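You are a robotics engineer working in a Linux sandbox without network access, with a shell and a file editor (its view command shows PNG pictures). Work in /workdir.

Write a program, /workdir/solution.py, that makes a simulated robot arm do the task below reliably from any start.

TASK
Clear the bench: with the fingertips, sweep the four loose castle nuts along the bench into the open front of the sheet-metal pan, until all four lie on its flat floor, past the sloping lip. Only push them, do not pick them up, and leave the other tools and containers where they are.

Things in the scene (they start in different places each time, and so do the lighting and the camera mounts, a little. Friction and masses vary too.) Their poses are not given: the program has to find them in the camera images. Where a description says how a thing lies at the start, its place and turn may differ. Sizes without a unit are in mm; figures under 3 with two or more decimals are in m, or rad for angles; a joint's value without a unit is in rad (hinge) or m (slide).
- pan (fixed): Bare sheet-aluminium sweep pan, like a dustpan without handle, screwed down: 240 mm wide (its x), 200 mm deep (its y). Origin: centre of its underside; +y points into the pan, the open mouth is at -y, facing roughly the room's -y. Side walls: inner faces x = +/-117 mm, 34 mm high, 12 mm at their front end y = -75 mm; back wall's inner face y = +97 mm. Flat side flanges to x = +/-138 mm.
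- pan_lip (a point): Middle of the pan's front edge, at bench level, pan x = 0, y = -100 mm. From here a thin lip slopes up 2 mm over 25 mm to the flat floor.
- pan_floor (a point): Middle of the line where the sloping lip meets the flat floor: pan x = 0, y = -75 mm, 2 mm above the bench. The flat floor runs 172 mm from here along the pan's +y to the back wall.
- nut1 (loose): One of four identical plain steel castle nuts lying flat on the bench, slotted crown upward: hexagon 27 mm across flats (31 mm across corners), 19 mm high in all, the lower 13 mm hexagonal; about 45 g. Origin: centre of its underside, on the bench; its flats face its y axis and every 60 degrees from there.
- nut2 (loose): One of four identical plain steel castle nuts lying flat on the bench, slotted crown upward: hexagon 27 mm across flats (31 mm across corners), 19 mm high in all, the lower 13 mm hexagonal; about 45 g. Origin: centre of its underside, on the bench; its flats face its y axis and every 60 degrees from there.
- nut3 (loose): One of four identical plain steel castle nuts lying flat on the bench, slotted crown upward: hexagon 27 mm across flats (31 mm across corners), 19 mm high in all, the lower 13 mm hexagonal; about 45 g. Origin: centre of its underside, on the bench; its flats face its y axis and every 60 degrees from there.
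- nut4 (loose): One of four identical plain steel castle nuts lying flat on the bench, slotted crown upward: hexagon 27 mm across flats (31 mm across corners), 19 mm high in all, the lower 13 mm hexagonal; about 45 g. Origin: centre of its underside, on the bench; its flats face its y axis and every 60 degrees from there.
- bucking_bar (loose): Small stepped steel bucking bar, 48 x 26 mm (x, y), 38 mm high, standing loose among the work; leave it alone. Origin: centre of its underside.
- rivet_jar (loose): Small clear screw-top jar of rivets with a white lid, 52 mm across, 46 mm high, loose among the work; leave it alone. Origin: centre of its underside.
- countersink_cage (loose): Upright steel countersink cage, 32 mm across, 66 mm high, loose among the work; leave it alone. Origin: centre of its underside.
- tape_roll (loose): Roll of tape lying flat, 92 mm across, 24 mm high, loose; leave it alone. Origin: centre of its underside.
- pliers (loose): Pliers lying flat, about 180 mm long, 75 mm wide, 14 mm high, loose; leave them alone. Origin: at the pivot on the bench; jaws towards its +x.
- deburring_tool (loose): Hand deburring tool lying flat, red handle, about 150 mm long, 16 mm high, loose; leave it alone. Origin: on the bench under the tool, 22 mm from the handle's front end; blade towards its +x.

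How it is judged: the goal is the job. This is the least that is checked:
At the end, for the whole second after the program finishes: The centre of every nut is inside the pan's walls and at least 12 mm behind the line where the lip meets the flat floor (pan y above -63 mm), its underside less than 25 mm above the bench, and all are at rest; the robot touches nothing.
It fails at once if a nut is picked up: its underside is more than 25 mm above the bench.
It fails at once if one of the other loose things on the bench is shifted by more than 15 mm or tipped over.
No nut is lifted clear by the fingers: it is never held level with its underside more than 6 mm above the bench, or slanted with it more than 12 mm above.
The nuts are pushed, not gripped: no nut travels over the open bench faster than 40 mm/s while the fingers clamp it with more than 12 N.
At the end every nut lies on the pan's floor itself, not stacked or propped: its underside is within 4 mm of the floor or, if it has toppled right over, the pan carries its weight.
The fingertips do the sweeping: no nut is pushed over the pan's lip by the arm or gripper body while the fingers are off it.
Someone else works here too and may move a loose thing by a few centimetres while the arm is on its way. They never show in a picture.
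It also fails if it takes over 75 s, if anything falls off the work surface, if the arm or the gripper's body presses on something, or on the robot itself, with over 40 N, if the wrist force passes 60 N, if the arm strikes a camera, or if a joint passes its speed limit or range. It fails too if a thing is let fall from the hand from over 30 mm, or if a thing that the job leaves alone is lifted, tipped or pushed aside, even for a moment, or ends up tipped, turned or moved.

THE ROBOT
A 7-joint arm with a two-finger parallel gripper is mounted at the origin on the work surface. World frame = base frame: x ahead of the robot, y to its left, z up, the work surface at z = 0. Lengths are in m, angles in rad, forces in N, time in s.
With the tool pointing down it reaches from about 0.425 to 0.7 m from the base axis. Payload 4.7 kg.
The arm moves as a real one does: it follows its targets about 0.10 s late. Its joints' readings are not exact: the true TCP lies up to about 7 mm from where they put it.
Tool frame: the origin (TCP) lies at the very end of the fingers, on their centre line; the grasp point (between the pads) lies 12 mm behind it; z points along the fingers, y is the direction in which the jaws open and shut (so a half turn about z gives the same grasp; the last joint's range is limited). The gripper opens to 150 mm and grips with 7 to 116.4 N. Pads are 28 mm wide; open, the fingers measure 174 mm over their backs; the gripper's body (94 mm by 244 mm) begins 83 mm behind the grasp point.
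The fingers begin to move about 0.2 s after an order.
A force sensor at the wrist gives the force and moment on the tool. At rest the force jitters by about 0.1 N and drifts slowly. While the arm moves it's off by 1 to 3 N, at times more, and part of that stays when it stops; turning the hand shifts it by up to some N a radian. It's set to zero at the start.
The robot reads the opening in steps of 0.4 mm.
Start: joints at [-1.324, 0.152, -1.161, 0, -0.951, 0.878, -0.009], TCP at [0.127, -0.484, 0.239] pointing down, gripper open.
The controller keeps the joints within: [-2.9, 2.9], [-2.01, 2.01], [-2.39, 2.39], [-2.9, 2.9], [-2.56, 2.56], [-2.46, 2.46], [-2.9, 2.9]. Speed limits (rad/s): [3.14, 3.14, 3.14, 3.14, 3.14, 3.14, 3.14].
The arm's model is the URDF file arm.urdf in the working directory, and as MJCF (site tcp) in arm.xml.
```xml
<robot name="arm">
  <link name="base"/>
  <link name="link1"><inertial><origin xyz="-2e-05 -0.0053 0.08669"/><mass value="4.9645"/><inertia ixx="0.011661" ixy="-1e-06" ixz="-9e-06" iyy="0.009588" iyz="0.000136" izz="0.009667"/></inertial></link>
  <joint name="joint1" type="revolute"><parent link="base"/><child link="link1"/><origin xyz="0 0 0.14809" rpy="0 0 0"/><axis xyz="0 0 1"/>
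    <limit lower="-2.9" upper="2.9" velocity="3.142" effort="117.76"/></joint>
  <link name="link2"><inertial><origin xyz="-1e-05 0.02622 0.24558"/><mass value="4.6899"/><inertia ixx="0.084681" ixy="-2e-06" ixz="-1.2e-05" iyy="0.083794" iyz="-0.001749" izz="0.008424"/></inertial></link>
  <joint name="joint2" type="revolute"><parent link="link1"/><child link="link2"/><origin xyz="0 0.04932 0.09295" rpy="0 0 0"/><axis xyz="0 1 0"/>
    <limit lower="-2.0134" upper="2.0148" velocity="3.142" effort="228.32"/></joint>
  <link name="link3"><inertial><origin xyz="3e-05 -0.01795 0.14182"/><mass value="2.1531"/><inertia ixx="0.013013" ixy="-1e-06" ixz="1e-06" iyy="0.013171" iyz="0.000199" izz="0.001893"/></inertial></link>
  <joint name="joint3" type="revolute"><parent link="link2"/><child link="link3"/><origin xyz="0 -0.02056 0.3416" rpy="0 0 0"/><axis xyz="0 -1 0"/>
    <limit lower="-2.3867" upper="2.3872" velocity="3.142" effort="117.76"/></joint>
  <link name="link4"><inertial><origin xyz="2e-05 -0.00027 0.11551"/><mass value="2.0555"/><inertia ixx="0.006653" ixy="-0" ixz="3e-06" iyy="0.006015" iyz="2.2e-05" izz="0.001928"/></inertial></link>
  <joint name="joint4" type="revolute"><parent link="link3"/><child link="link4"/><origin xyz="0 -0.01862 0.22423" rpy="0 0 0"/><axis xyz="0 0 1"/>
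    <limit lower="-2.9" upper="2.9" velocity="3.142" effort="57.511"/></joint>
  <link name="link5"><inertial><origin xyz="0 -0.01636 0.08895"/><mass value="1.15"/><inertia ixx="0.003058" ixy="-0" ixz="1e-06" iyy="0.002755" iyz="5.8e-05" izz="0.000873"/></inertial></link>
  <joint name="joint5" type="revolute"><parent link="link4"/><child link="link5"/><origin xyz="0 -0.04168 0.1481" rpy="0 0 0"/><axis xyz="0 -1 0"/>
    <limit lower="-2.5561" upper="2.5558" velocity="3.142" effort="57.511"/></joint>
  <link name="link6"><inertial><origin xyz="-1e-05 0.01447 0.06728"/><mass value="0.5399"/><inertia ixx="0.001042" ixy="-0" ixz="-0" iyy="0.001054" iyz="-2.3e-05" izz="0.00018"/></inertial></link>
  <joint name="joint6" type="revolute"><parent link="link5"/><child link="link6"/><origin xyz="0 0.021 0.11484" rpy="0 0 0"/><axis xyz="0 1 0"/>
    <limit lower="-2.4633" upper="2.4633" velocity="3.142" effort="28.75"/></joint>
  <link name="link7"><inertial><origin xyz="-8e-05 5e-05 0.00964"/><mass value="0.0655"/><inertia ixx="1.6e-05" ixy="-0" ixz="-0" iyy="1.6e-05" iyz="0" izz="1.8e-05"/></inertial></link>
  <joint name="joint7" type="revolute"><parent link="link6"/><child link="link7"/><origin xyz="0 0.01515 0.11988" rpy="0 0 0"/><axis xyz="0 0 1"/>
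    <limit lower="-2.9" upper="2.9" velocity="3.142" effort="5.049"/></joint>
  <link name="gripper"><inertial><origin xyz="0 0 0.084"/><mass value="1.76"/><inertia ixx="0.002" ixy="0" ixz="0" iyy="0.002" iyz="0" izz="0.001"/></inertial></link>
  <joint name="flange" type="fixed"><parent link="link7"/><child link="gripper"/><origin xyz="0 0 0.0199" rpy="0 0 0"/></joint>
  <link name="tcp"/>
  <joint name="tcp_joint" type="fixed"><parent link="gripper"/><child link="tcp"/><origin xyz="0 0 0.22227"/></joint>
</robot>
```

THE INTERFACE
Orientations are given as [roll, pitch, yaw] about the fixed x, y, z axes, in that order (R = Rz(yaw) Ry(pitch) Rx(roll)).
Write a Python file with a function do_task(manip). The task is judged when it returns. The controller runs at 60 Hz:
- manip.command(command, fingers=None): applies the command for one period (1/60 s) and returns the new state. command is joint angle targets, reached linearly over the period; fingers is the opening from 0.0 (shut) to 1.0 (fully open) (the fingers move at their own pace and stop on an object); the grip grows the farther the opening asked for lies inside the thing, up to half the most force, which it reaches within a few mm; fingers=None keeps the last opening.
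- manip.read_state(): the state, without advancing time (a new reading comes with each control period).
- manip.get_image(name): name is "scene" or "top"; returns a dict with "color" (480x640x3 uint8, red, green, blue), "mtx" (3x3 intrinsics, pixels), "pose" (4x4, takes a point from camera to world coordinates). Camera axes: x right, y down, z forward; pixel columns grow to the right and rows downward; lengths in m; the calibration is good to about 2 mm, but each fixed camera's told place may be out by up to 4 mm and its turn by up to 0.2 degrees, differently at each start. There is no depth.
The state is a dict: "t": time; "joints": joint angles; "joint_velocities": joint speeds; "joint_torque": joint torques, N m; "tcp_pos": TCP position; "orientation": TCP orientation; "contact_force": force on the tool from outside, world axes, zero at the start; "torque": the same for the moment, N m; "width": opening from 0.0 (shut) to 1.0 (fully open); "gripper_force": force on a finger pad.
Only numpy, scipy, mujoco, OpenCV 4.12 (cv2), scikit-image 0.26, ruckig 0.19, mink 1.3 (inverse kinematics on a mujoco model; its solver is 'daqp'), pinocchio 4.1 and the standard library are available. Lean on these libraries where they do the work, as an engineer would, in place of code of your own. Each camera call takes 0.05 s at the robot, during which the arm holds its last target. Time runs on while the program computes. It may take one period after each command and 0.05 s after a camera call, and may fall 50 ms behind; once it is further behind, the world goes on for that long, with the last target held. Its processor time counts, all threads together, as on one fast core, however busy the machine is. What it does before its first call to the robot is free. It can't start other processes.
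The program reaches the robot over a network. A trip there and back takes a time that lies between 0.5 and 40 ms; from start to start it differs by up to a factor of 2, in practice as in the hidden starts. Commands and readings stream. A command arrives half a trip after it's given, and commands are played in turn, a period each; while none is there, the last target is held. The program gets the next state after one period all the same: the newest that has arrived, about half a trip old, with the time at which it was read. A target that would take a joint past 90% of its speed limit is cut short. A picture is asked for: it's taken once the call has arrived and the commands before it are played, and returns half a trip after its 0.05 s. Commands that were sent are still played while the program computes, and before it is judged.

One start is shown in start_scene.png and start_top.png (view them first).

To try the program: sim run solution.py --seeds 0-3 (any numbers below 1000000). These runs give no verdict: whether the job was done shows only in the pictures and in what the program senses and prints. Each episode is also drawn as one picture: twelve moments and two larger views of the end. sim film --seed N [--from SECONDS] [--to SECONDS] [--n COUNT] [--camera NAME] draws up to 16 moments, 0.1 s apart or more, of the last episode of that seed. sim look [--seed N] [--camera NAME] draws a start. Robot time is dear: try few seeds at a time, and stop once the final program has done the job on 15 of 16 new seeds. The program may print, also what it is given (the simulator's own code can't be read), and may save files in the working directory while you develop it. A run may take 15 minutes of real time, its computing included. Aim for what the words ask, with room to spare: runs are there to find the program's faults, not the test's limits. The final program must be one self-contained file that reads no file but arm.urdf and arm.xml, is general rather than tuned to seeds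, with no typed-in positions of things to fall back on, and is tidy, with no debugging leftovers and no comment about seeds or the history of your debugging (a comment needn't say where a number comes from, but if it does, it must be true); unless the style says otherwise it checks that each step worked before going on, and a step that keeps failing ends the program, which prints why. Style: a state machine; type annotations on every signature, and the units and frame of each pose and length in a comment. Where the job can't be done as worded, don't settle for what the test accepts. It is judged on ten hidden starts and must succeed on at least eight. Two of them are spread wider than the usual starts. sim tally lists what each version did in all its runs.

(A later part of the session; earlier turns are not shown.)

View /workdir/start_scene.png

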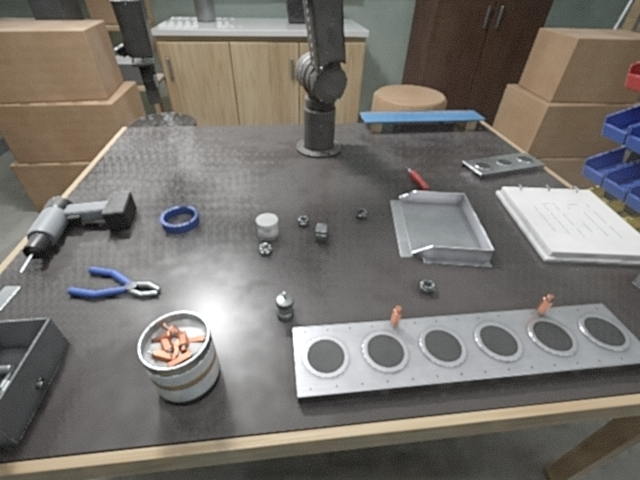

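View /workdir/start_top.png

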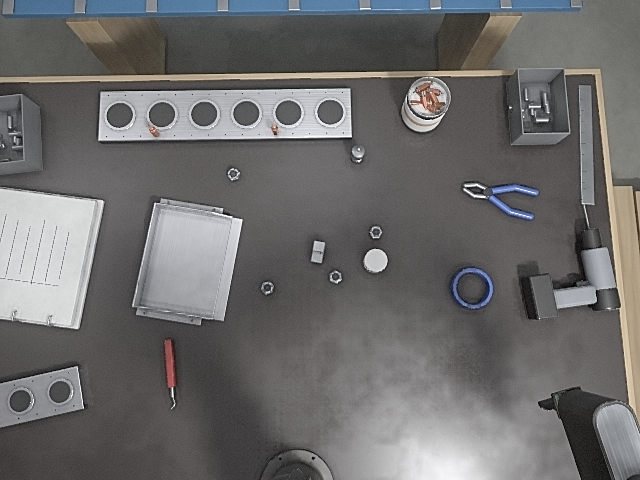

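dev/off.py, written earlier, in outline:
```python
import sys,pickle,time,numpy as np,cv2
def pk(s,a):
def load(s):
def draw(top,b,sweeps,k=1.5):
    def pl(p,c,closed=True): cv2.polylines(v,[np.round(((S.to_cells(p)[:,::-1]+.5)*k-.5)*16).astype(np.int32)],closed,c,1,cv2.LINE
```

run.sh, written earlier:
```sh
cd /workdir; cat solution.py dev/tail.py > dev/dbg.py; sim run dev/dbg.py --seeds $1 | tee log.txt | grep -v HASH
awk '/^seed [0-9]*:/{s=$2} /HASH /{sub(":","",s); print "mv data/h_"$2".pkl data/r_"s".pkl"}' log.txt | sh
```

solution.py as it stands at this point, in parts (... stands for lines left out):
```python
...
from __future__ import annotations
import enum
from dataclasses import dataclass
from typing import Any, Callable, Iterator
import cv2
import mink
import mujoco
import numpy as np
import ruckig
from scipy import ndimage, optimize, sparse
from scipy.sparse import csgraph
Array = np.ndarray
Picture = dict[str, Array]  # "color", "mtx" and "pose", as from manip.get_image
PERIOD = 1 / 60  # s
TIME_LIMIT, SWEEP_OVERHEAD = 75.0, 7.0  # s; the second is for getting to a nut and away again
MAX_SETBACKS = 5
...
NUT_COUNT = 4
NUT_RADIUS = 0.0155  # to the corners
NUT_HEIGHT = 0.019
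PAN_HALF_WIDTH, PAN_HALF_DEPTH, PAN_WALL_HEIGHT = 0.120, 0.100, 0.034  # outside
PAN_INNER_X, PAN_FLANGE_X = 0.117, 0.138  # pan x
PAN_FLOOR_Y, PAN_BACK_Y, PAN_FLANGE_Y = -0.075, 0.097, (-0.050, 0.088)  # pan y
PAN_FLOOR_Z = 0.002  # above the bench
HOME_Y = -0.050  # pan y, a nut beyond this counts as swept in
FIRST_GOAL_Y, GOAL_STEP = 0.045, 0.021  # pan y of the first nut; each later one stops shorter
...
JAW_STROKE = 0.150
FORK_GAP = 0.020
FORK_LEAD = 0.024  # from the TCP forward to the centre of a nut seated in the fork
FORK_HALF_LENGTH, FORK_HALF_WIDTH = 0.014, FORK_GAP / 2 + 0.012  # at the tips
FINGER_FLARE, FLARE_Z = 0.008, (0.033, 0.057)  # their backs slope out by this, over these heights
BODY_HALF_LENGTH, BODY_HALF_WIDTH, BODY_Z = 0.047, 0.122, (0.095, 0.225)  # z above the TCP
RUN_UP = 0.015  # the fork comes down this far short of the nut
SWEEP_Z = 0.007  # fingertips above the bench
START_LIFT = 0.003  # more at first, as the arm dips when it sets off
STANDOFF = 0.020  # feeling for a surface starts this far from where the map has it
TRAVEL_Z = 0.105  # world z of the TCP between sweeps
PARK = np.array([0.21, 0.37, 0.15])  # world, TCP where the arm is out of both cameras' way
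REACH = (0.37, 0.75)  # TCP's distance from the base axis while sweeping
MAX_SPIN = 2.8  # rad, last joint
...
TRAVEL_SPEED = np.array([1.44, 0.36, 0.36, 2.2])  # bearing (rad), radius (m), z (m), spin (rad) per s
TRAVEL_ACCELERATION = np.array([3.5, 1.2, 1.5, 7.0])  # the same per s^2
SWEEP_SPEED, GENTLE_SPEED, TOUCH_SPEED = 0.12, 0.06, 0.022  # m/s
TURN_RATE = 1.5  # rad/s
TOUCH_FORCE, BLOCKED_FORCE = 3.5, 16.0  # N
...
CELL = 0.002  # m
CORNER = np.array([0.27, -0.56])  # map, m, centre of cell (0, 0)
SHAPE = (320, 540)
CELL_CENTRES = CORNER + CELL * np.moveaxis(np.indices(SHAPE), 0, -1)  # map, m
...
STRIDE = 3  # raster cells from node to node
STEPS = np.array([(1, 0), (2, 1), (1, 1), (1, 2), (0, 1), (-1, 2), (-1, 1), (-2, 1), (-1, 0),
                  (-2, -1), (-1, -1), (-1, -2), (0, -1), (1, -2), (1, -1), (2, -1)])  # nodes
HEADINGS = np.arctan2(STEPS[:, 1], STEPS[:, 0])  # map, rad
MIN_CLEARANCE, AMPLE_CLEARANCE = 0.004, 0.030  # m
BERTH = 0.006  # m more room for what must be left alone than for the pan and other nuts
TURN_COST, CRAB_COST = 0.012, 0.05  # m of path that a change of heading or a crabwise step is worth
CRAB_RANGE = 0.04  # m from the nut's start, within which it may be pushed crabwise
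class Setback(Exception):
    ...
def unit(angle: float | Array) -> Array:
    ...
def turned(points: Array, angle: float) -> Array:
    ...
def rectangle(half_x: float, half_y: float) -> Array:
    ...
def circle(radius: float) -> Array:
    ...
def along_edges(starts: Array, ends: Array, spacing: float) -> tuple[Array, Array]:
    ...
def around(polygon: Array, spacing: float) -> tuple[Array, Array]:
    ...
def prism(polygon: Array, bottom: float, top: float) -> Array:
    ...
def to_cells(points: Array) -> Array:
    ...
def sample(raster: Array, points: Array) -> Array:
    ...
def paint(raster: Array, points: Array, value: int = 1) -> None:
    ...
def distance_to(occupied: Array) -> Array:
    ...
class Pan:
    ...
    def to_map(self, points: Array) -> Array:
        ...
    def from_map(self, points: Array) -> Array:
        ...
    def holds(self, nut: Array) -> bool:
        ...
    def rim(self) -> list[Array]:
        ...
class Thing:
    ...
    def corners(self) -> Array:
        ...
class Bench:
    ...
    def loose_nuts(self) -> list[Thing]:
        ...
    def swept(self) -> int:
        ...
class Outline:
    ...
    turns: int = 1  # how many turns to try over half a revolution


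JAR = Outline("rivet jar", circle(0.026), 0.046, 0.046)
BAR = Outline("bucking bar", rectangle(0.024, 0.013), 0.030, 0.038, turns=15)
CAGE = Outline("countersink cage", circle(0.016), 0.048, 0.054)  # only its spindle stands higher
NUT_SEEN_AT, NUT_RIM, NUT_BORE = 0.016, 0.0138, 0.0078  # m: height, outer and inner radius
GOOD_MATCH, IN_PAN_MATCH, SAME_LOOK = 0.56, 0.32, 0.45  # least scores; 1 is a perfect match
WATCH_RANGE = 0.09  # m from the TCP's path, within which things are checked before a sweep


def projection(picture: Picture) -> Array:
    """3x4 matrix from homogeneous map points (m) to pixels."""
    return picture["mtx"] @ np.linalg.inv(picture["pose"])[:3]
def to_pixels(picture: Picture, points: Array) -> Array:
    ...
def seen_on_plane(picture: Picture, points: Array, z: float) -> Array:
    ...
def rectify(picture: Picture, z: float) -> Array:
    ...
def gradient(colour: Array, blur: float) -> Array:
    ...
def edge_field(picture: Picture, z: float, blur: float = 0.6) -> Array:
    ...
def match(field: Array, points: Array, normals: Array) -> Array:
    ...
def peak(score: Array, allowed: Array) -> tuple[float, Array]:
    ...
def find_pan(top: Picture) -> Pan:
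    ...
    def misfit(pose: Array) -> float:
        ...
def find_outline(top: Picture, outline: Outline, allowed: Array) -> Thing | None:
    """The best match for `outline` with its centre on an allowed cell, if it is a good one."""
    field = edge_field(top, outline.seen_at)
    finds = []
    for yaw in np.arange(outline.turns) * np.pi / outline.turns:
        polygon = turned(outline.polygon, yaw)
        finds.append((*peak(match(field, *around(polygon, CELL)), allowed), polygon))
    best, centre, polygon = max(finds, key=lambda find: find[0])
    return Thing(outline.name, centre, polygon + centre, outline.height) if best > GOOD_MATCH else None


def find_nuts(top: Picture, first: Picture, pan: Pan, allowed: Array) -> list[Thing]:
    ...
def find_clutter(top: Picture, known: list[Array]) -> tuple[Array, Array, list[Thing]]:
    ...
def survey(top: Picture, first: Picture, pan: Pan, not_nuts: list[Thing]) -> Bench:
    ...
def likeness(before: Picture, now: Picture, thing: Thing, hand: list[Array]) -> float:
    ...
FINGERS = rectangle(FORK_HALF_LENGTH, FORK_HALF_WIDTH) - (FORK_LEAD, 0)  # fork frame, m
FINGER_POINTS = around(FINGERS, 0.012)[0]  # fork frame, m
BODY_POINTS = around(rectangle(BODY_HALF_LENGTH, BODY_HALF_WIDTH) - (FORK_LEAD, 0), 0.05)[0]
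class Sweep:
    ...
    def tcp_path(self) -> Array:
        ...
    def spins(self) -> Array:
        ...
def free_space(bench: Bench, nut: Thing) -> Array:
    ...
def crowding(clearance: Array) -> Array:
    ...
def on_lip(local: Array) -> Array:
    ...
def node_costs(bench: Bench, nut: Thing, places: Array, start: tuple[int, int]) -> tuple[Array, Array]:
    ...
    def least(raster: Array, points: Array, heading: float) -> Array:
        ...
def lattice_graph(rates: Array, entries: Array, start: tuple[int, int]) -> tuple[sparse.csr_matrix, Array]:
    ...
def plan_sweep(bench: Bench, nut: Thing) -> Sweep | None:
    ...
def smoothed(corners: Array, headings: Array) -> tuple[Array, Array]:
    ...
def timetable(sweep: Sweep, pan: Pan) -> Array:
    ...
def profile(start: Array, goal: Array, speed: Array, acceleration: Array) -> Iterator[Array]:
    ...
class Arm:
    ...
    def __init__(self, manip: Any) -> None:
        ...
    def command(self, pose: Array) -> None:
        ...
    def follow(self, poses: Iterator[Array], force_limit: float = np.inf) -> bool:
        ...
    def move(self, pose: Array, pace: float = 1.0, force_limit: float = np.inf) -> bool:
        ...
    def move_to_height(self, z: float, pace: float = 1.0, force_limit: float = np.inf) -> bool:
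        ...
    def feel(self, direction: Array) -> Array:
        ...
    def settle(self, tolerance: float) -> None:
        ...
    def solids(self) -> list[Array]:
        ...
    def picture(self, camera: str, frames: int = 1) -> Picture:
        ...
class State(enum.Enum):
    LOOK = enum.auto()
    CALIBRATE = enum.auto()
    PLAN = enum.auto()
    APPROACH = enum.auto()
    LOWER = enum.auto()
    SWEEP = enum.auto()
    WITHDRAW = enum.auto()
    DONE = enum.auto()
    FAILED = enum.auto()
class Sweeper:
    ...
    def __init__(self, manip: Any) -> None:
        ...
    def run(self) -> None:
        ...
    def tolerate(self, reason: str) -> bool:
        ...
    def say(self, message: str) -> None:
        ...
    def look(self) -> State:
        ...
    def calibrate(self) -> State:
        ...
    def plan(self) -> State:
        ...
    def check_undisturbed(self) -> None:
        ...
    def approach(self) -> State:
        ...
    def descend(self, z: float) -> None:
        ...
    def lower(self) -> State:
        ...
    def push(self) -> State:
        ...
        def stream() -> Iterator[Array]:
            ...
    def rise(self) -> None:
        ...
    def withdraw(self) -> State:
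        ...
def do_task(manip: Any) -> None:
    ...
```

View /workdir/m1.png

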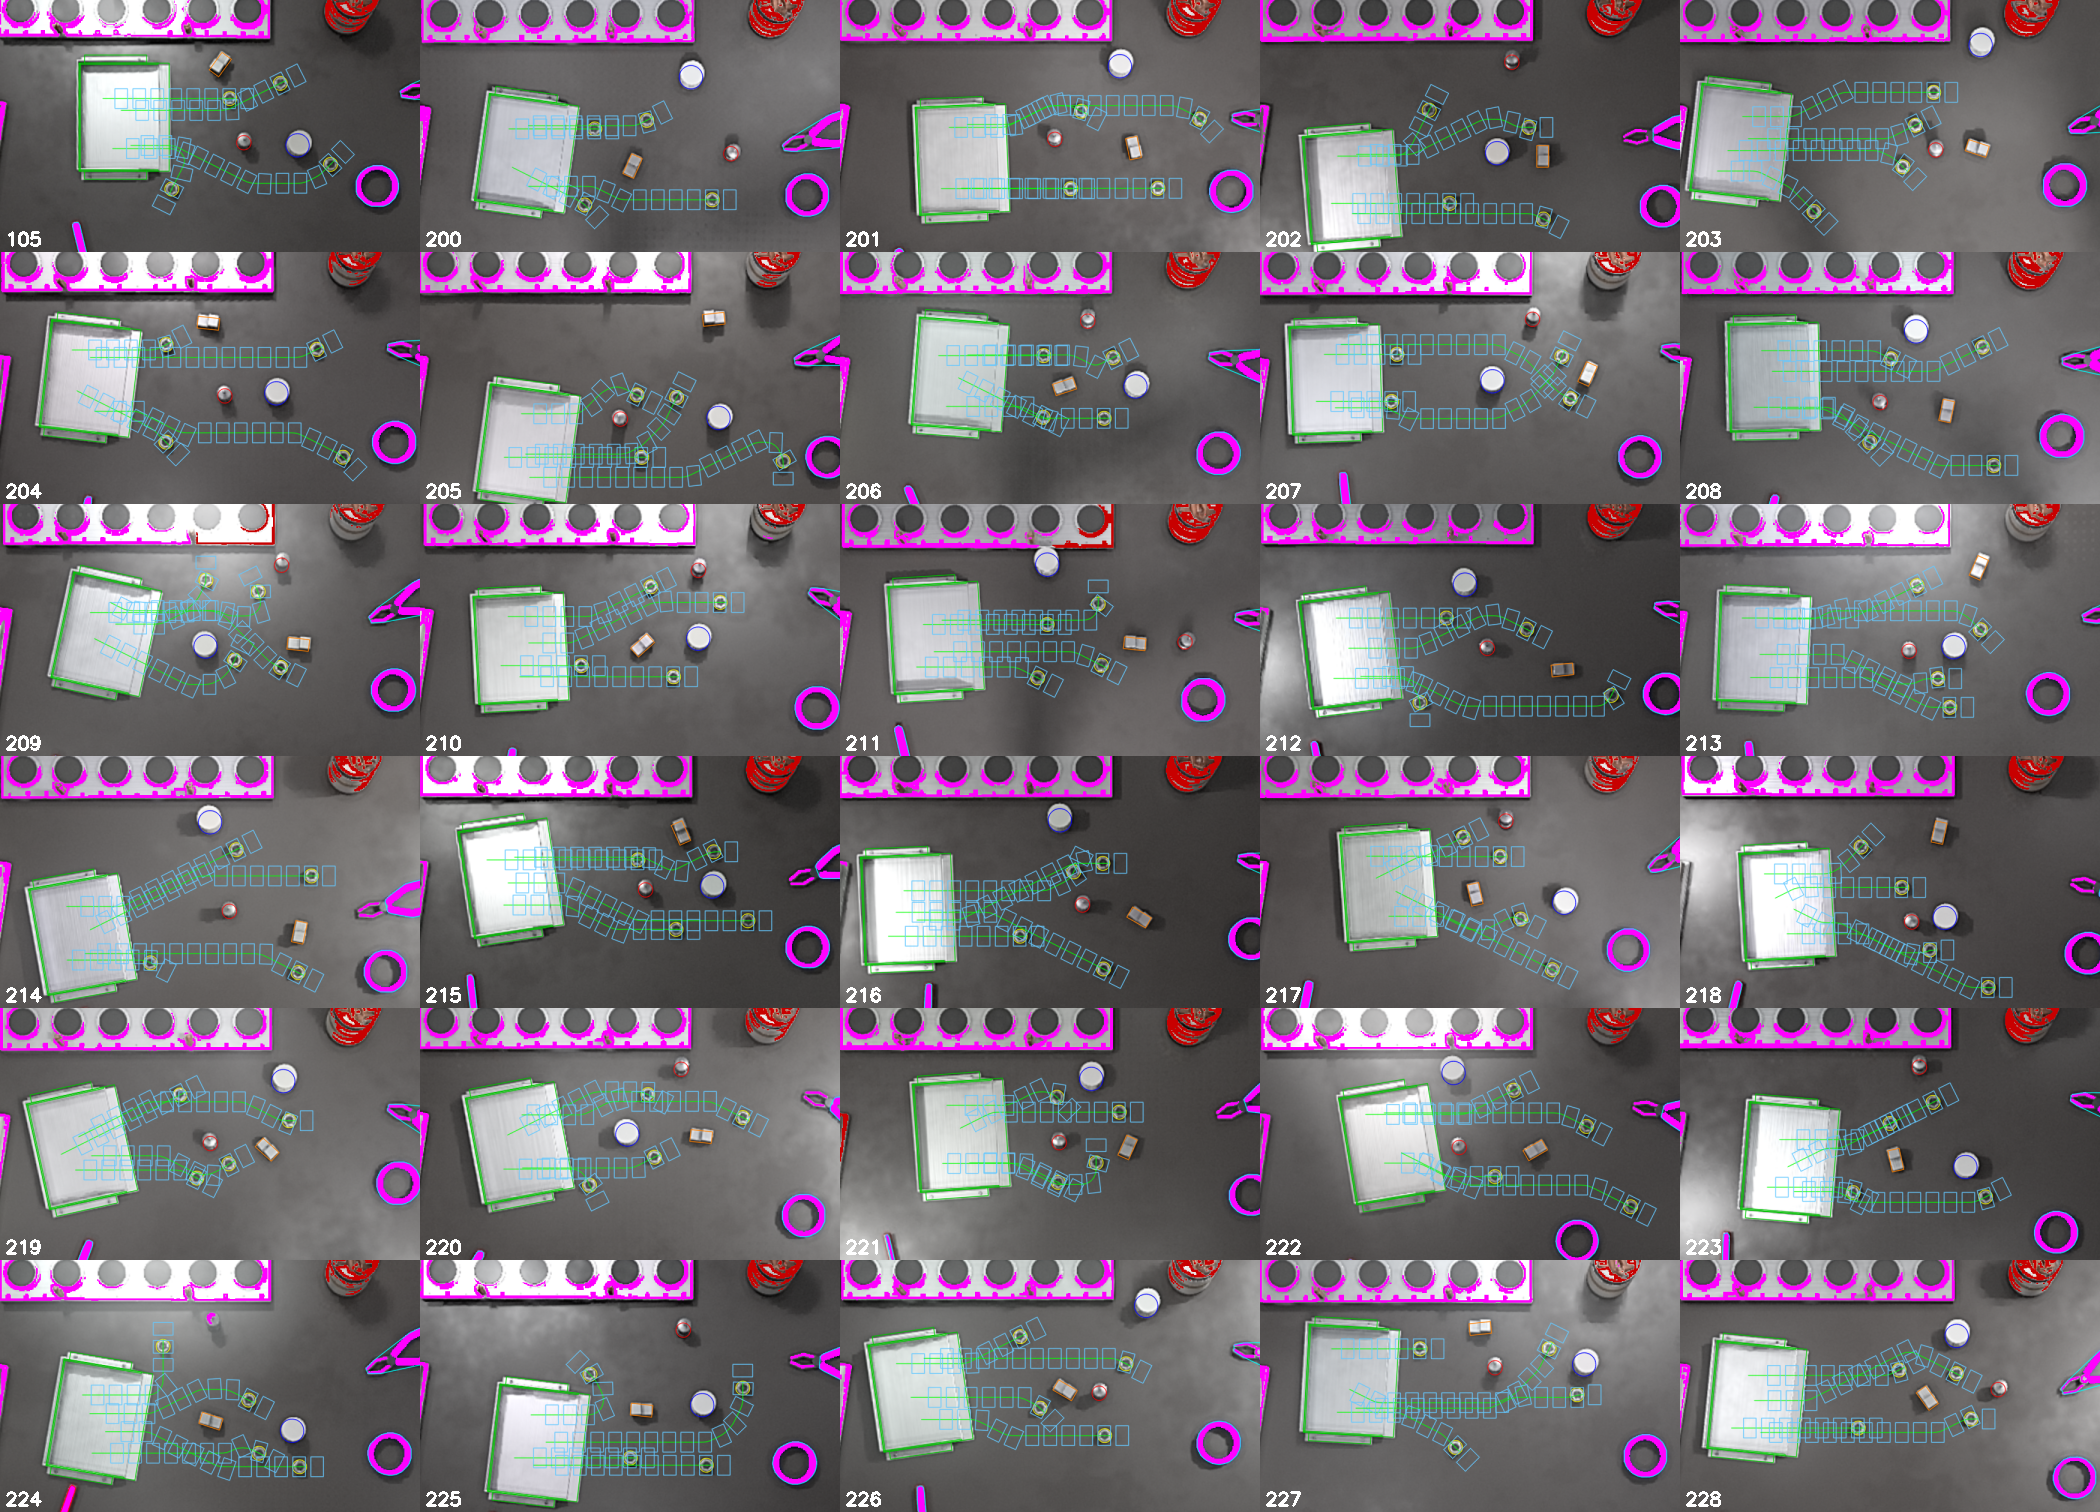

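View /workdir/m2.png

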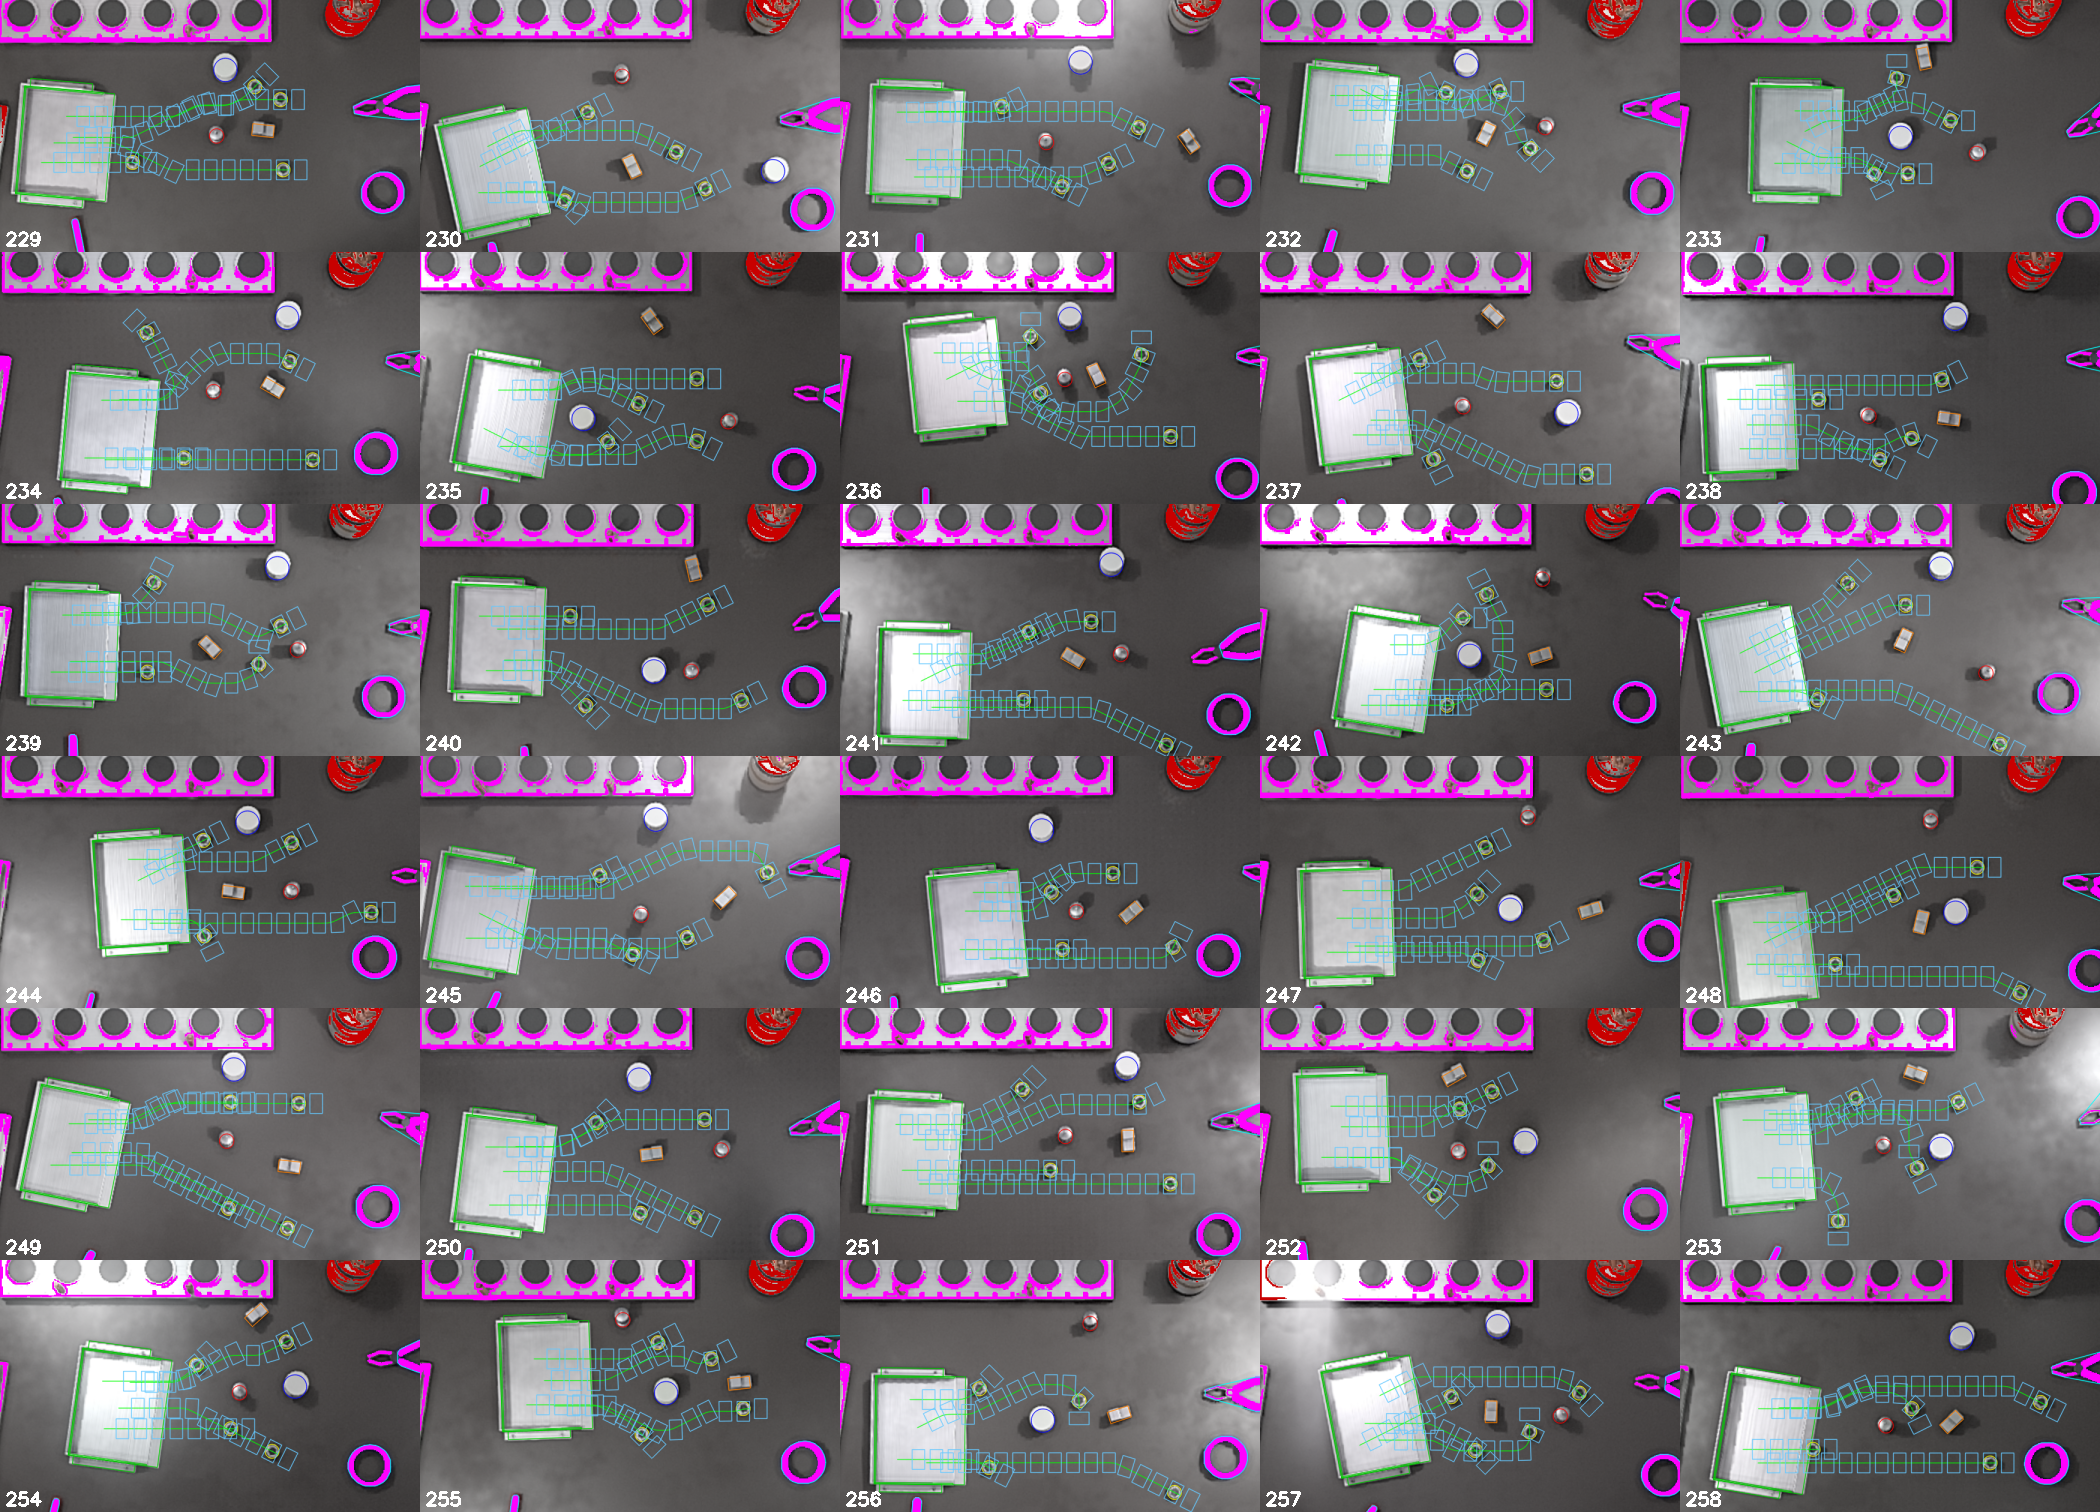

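```bash
cd /workdir; python3 - <<'E'
s=open('solution.py').read()
def rep(a,b):
    global s
    assert s.count(a)==1,a
    s=s.replace(a,b)
rep("GOOD_MATCH, IN_PAN_MATCH, SAME_LOOK = 0.56, 0.32, 0.45  # least scores; 1 is a perfect match","# Least scores, where 1 is a perfect match. An obstacle too many does less harm than one missed.\nGOOD_MATCH, OBSTACLE_MATCH, IN_PAN_MATCH, SAME_LOOK = 0.56, 0.42, 0.32, 0.45")
rep("    return Thing(outline.name, centre, polygon + centre, outline.height) if best > GOOD_MATCH else None\n","    if best < OBSTACLE_MATCH:\n        return None\n    return Thing(outline.name, centre, polygon + centre, outline.height)\n")
rep("on an allowed cell, if it is a good one.","on an allowed cell, if it is good enough.")
open('solution.py','w').write(s)
E
cd dev; python3 -c "
from off import *
for s in (224,6,210):
    top=load(s); b=S.survey(top,top,S.find_pan(top),[]); print(s,[(k.name,k.centre.round(3)) for k in b.others])
"; cd ..; for s in 105 248; do sh dev/run.sh $s | grep -v -e "[0-3] of 4" -e drawn; done; python3 dev/audit.py 105 248
```

View /workdir/m1.png

```text
224 [('rivet jar', array([ 0.503, -0.183])), ('bucking bar', array([ 0.524, -0.003])), ('countersink cage', array([0.794, 0.022]))]
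6 [('rivet jar', array([ 0.555, -0.02 ])), ('bucking bar', array([ 0.579, -0.186])), ('countersink cage', array([ 0.792, -0.124]))]
210 [('rivet jar', array([ 0.583, -0.153])), ('bucking bar', array([ 0.568, -0.029])), ('countersink cage', array([ 0.735, -0.153]))]
seed 105: ran (53.95 s, 3.49 s of it while the program computed)
  peaks (forces smoothed over 0.04 s; joint_speed as a share of its limit): {'wrist_N': 16.33, 'joint_speed': 0.71}; upsets: ['nut1 was moved 29 mm at 2.4 s']
  printed:
    [  9.4 s] offset [ -9.  -12.8  -1.1]
    [ 52.1 s] 4 of 4 nuts lie on the pan's floor
1 run
seed 248: ran (53.43 s, 3.42 s of it while the program computed)
  peaks (forces smoothed over 0.04 s; joint_speed as a share of its limit): {'wrist_N': 18.84, 'joint_speed': 0.72}
  printed:
    [  9.1 s] offset [ 0.2 -4.  -1.1]
    [ 51.6 s] 4 of 4 nuts lie on the pan's floor
1 run
105 land[-16.  12.] clr 23/33 z 4 F 3 g 0.2 | land[-2. -3.] clr 84/107 z 5 F 6 g 0.2 | land[-0. -3.] clr 39/48 z 2 F 3 g 0.2 | land[-7. 17.] clr 13/17 z 4 F 4 g 0.2
    moved [0.0, 0.0, 0.0] final [[-12, 7], [-67, 25], [29, 31], [15, -21]] minlike 0.9 T 52.1
248 land[-0. -1.] clr 127/146 z 4 F 2 g 0.2 | land[-1. -0.] clr 28/48 z 4 F 4 g 0.2 | land[-1. -1.] clr 50/60 z 4 F 3 g 0.3 | land[-2. -3.] clr 60/78 z 3 F 6 g 0.2
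    moved [0.1, 0.1, 0.1] final [[65, 22], [18, 3], [-25, 47], [-59, -19]] minlike 0.88 T 51.6
```

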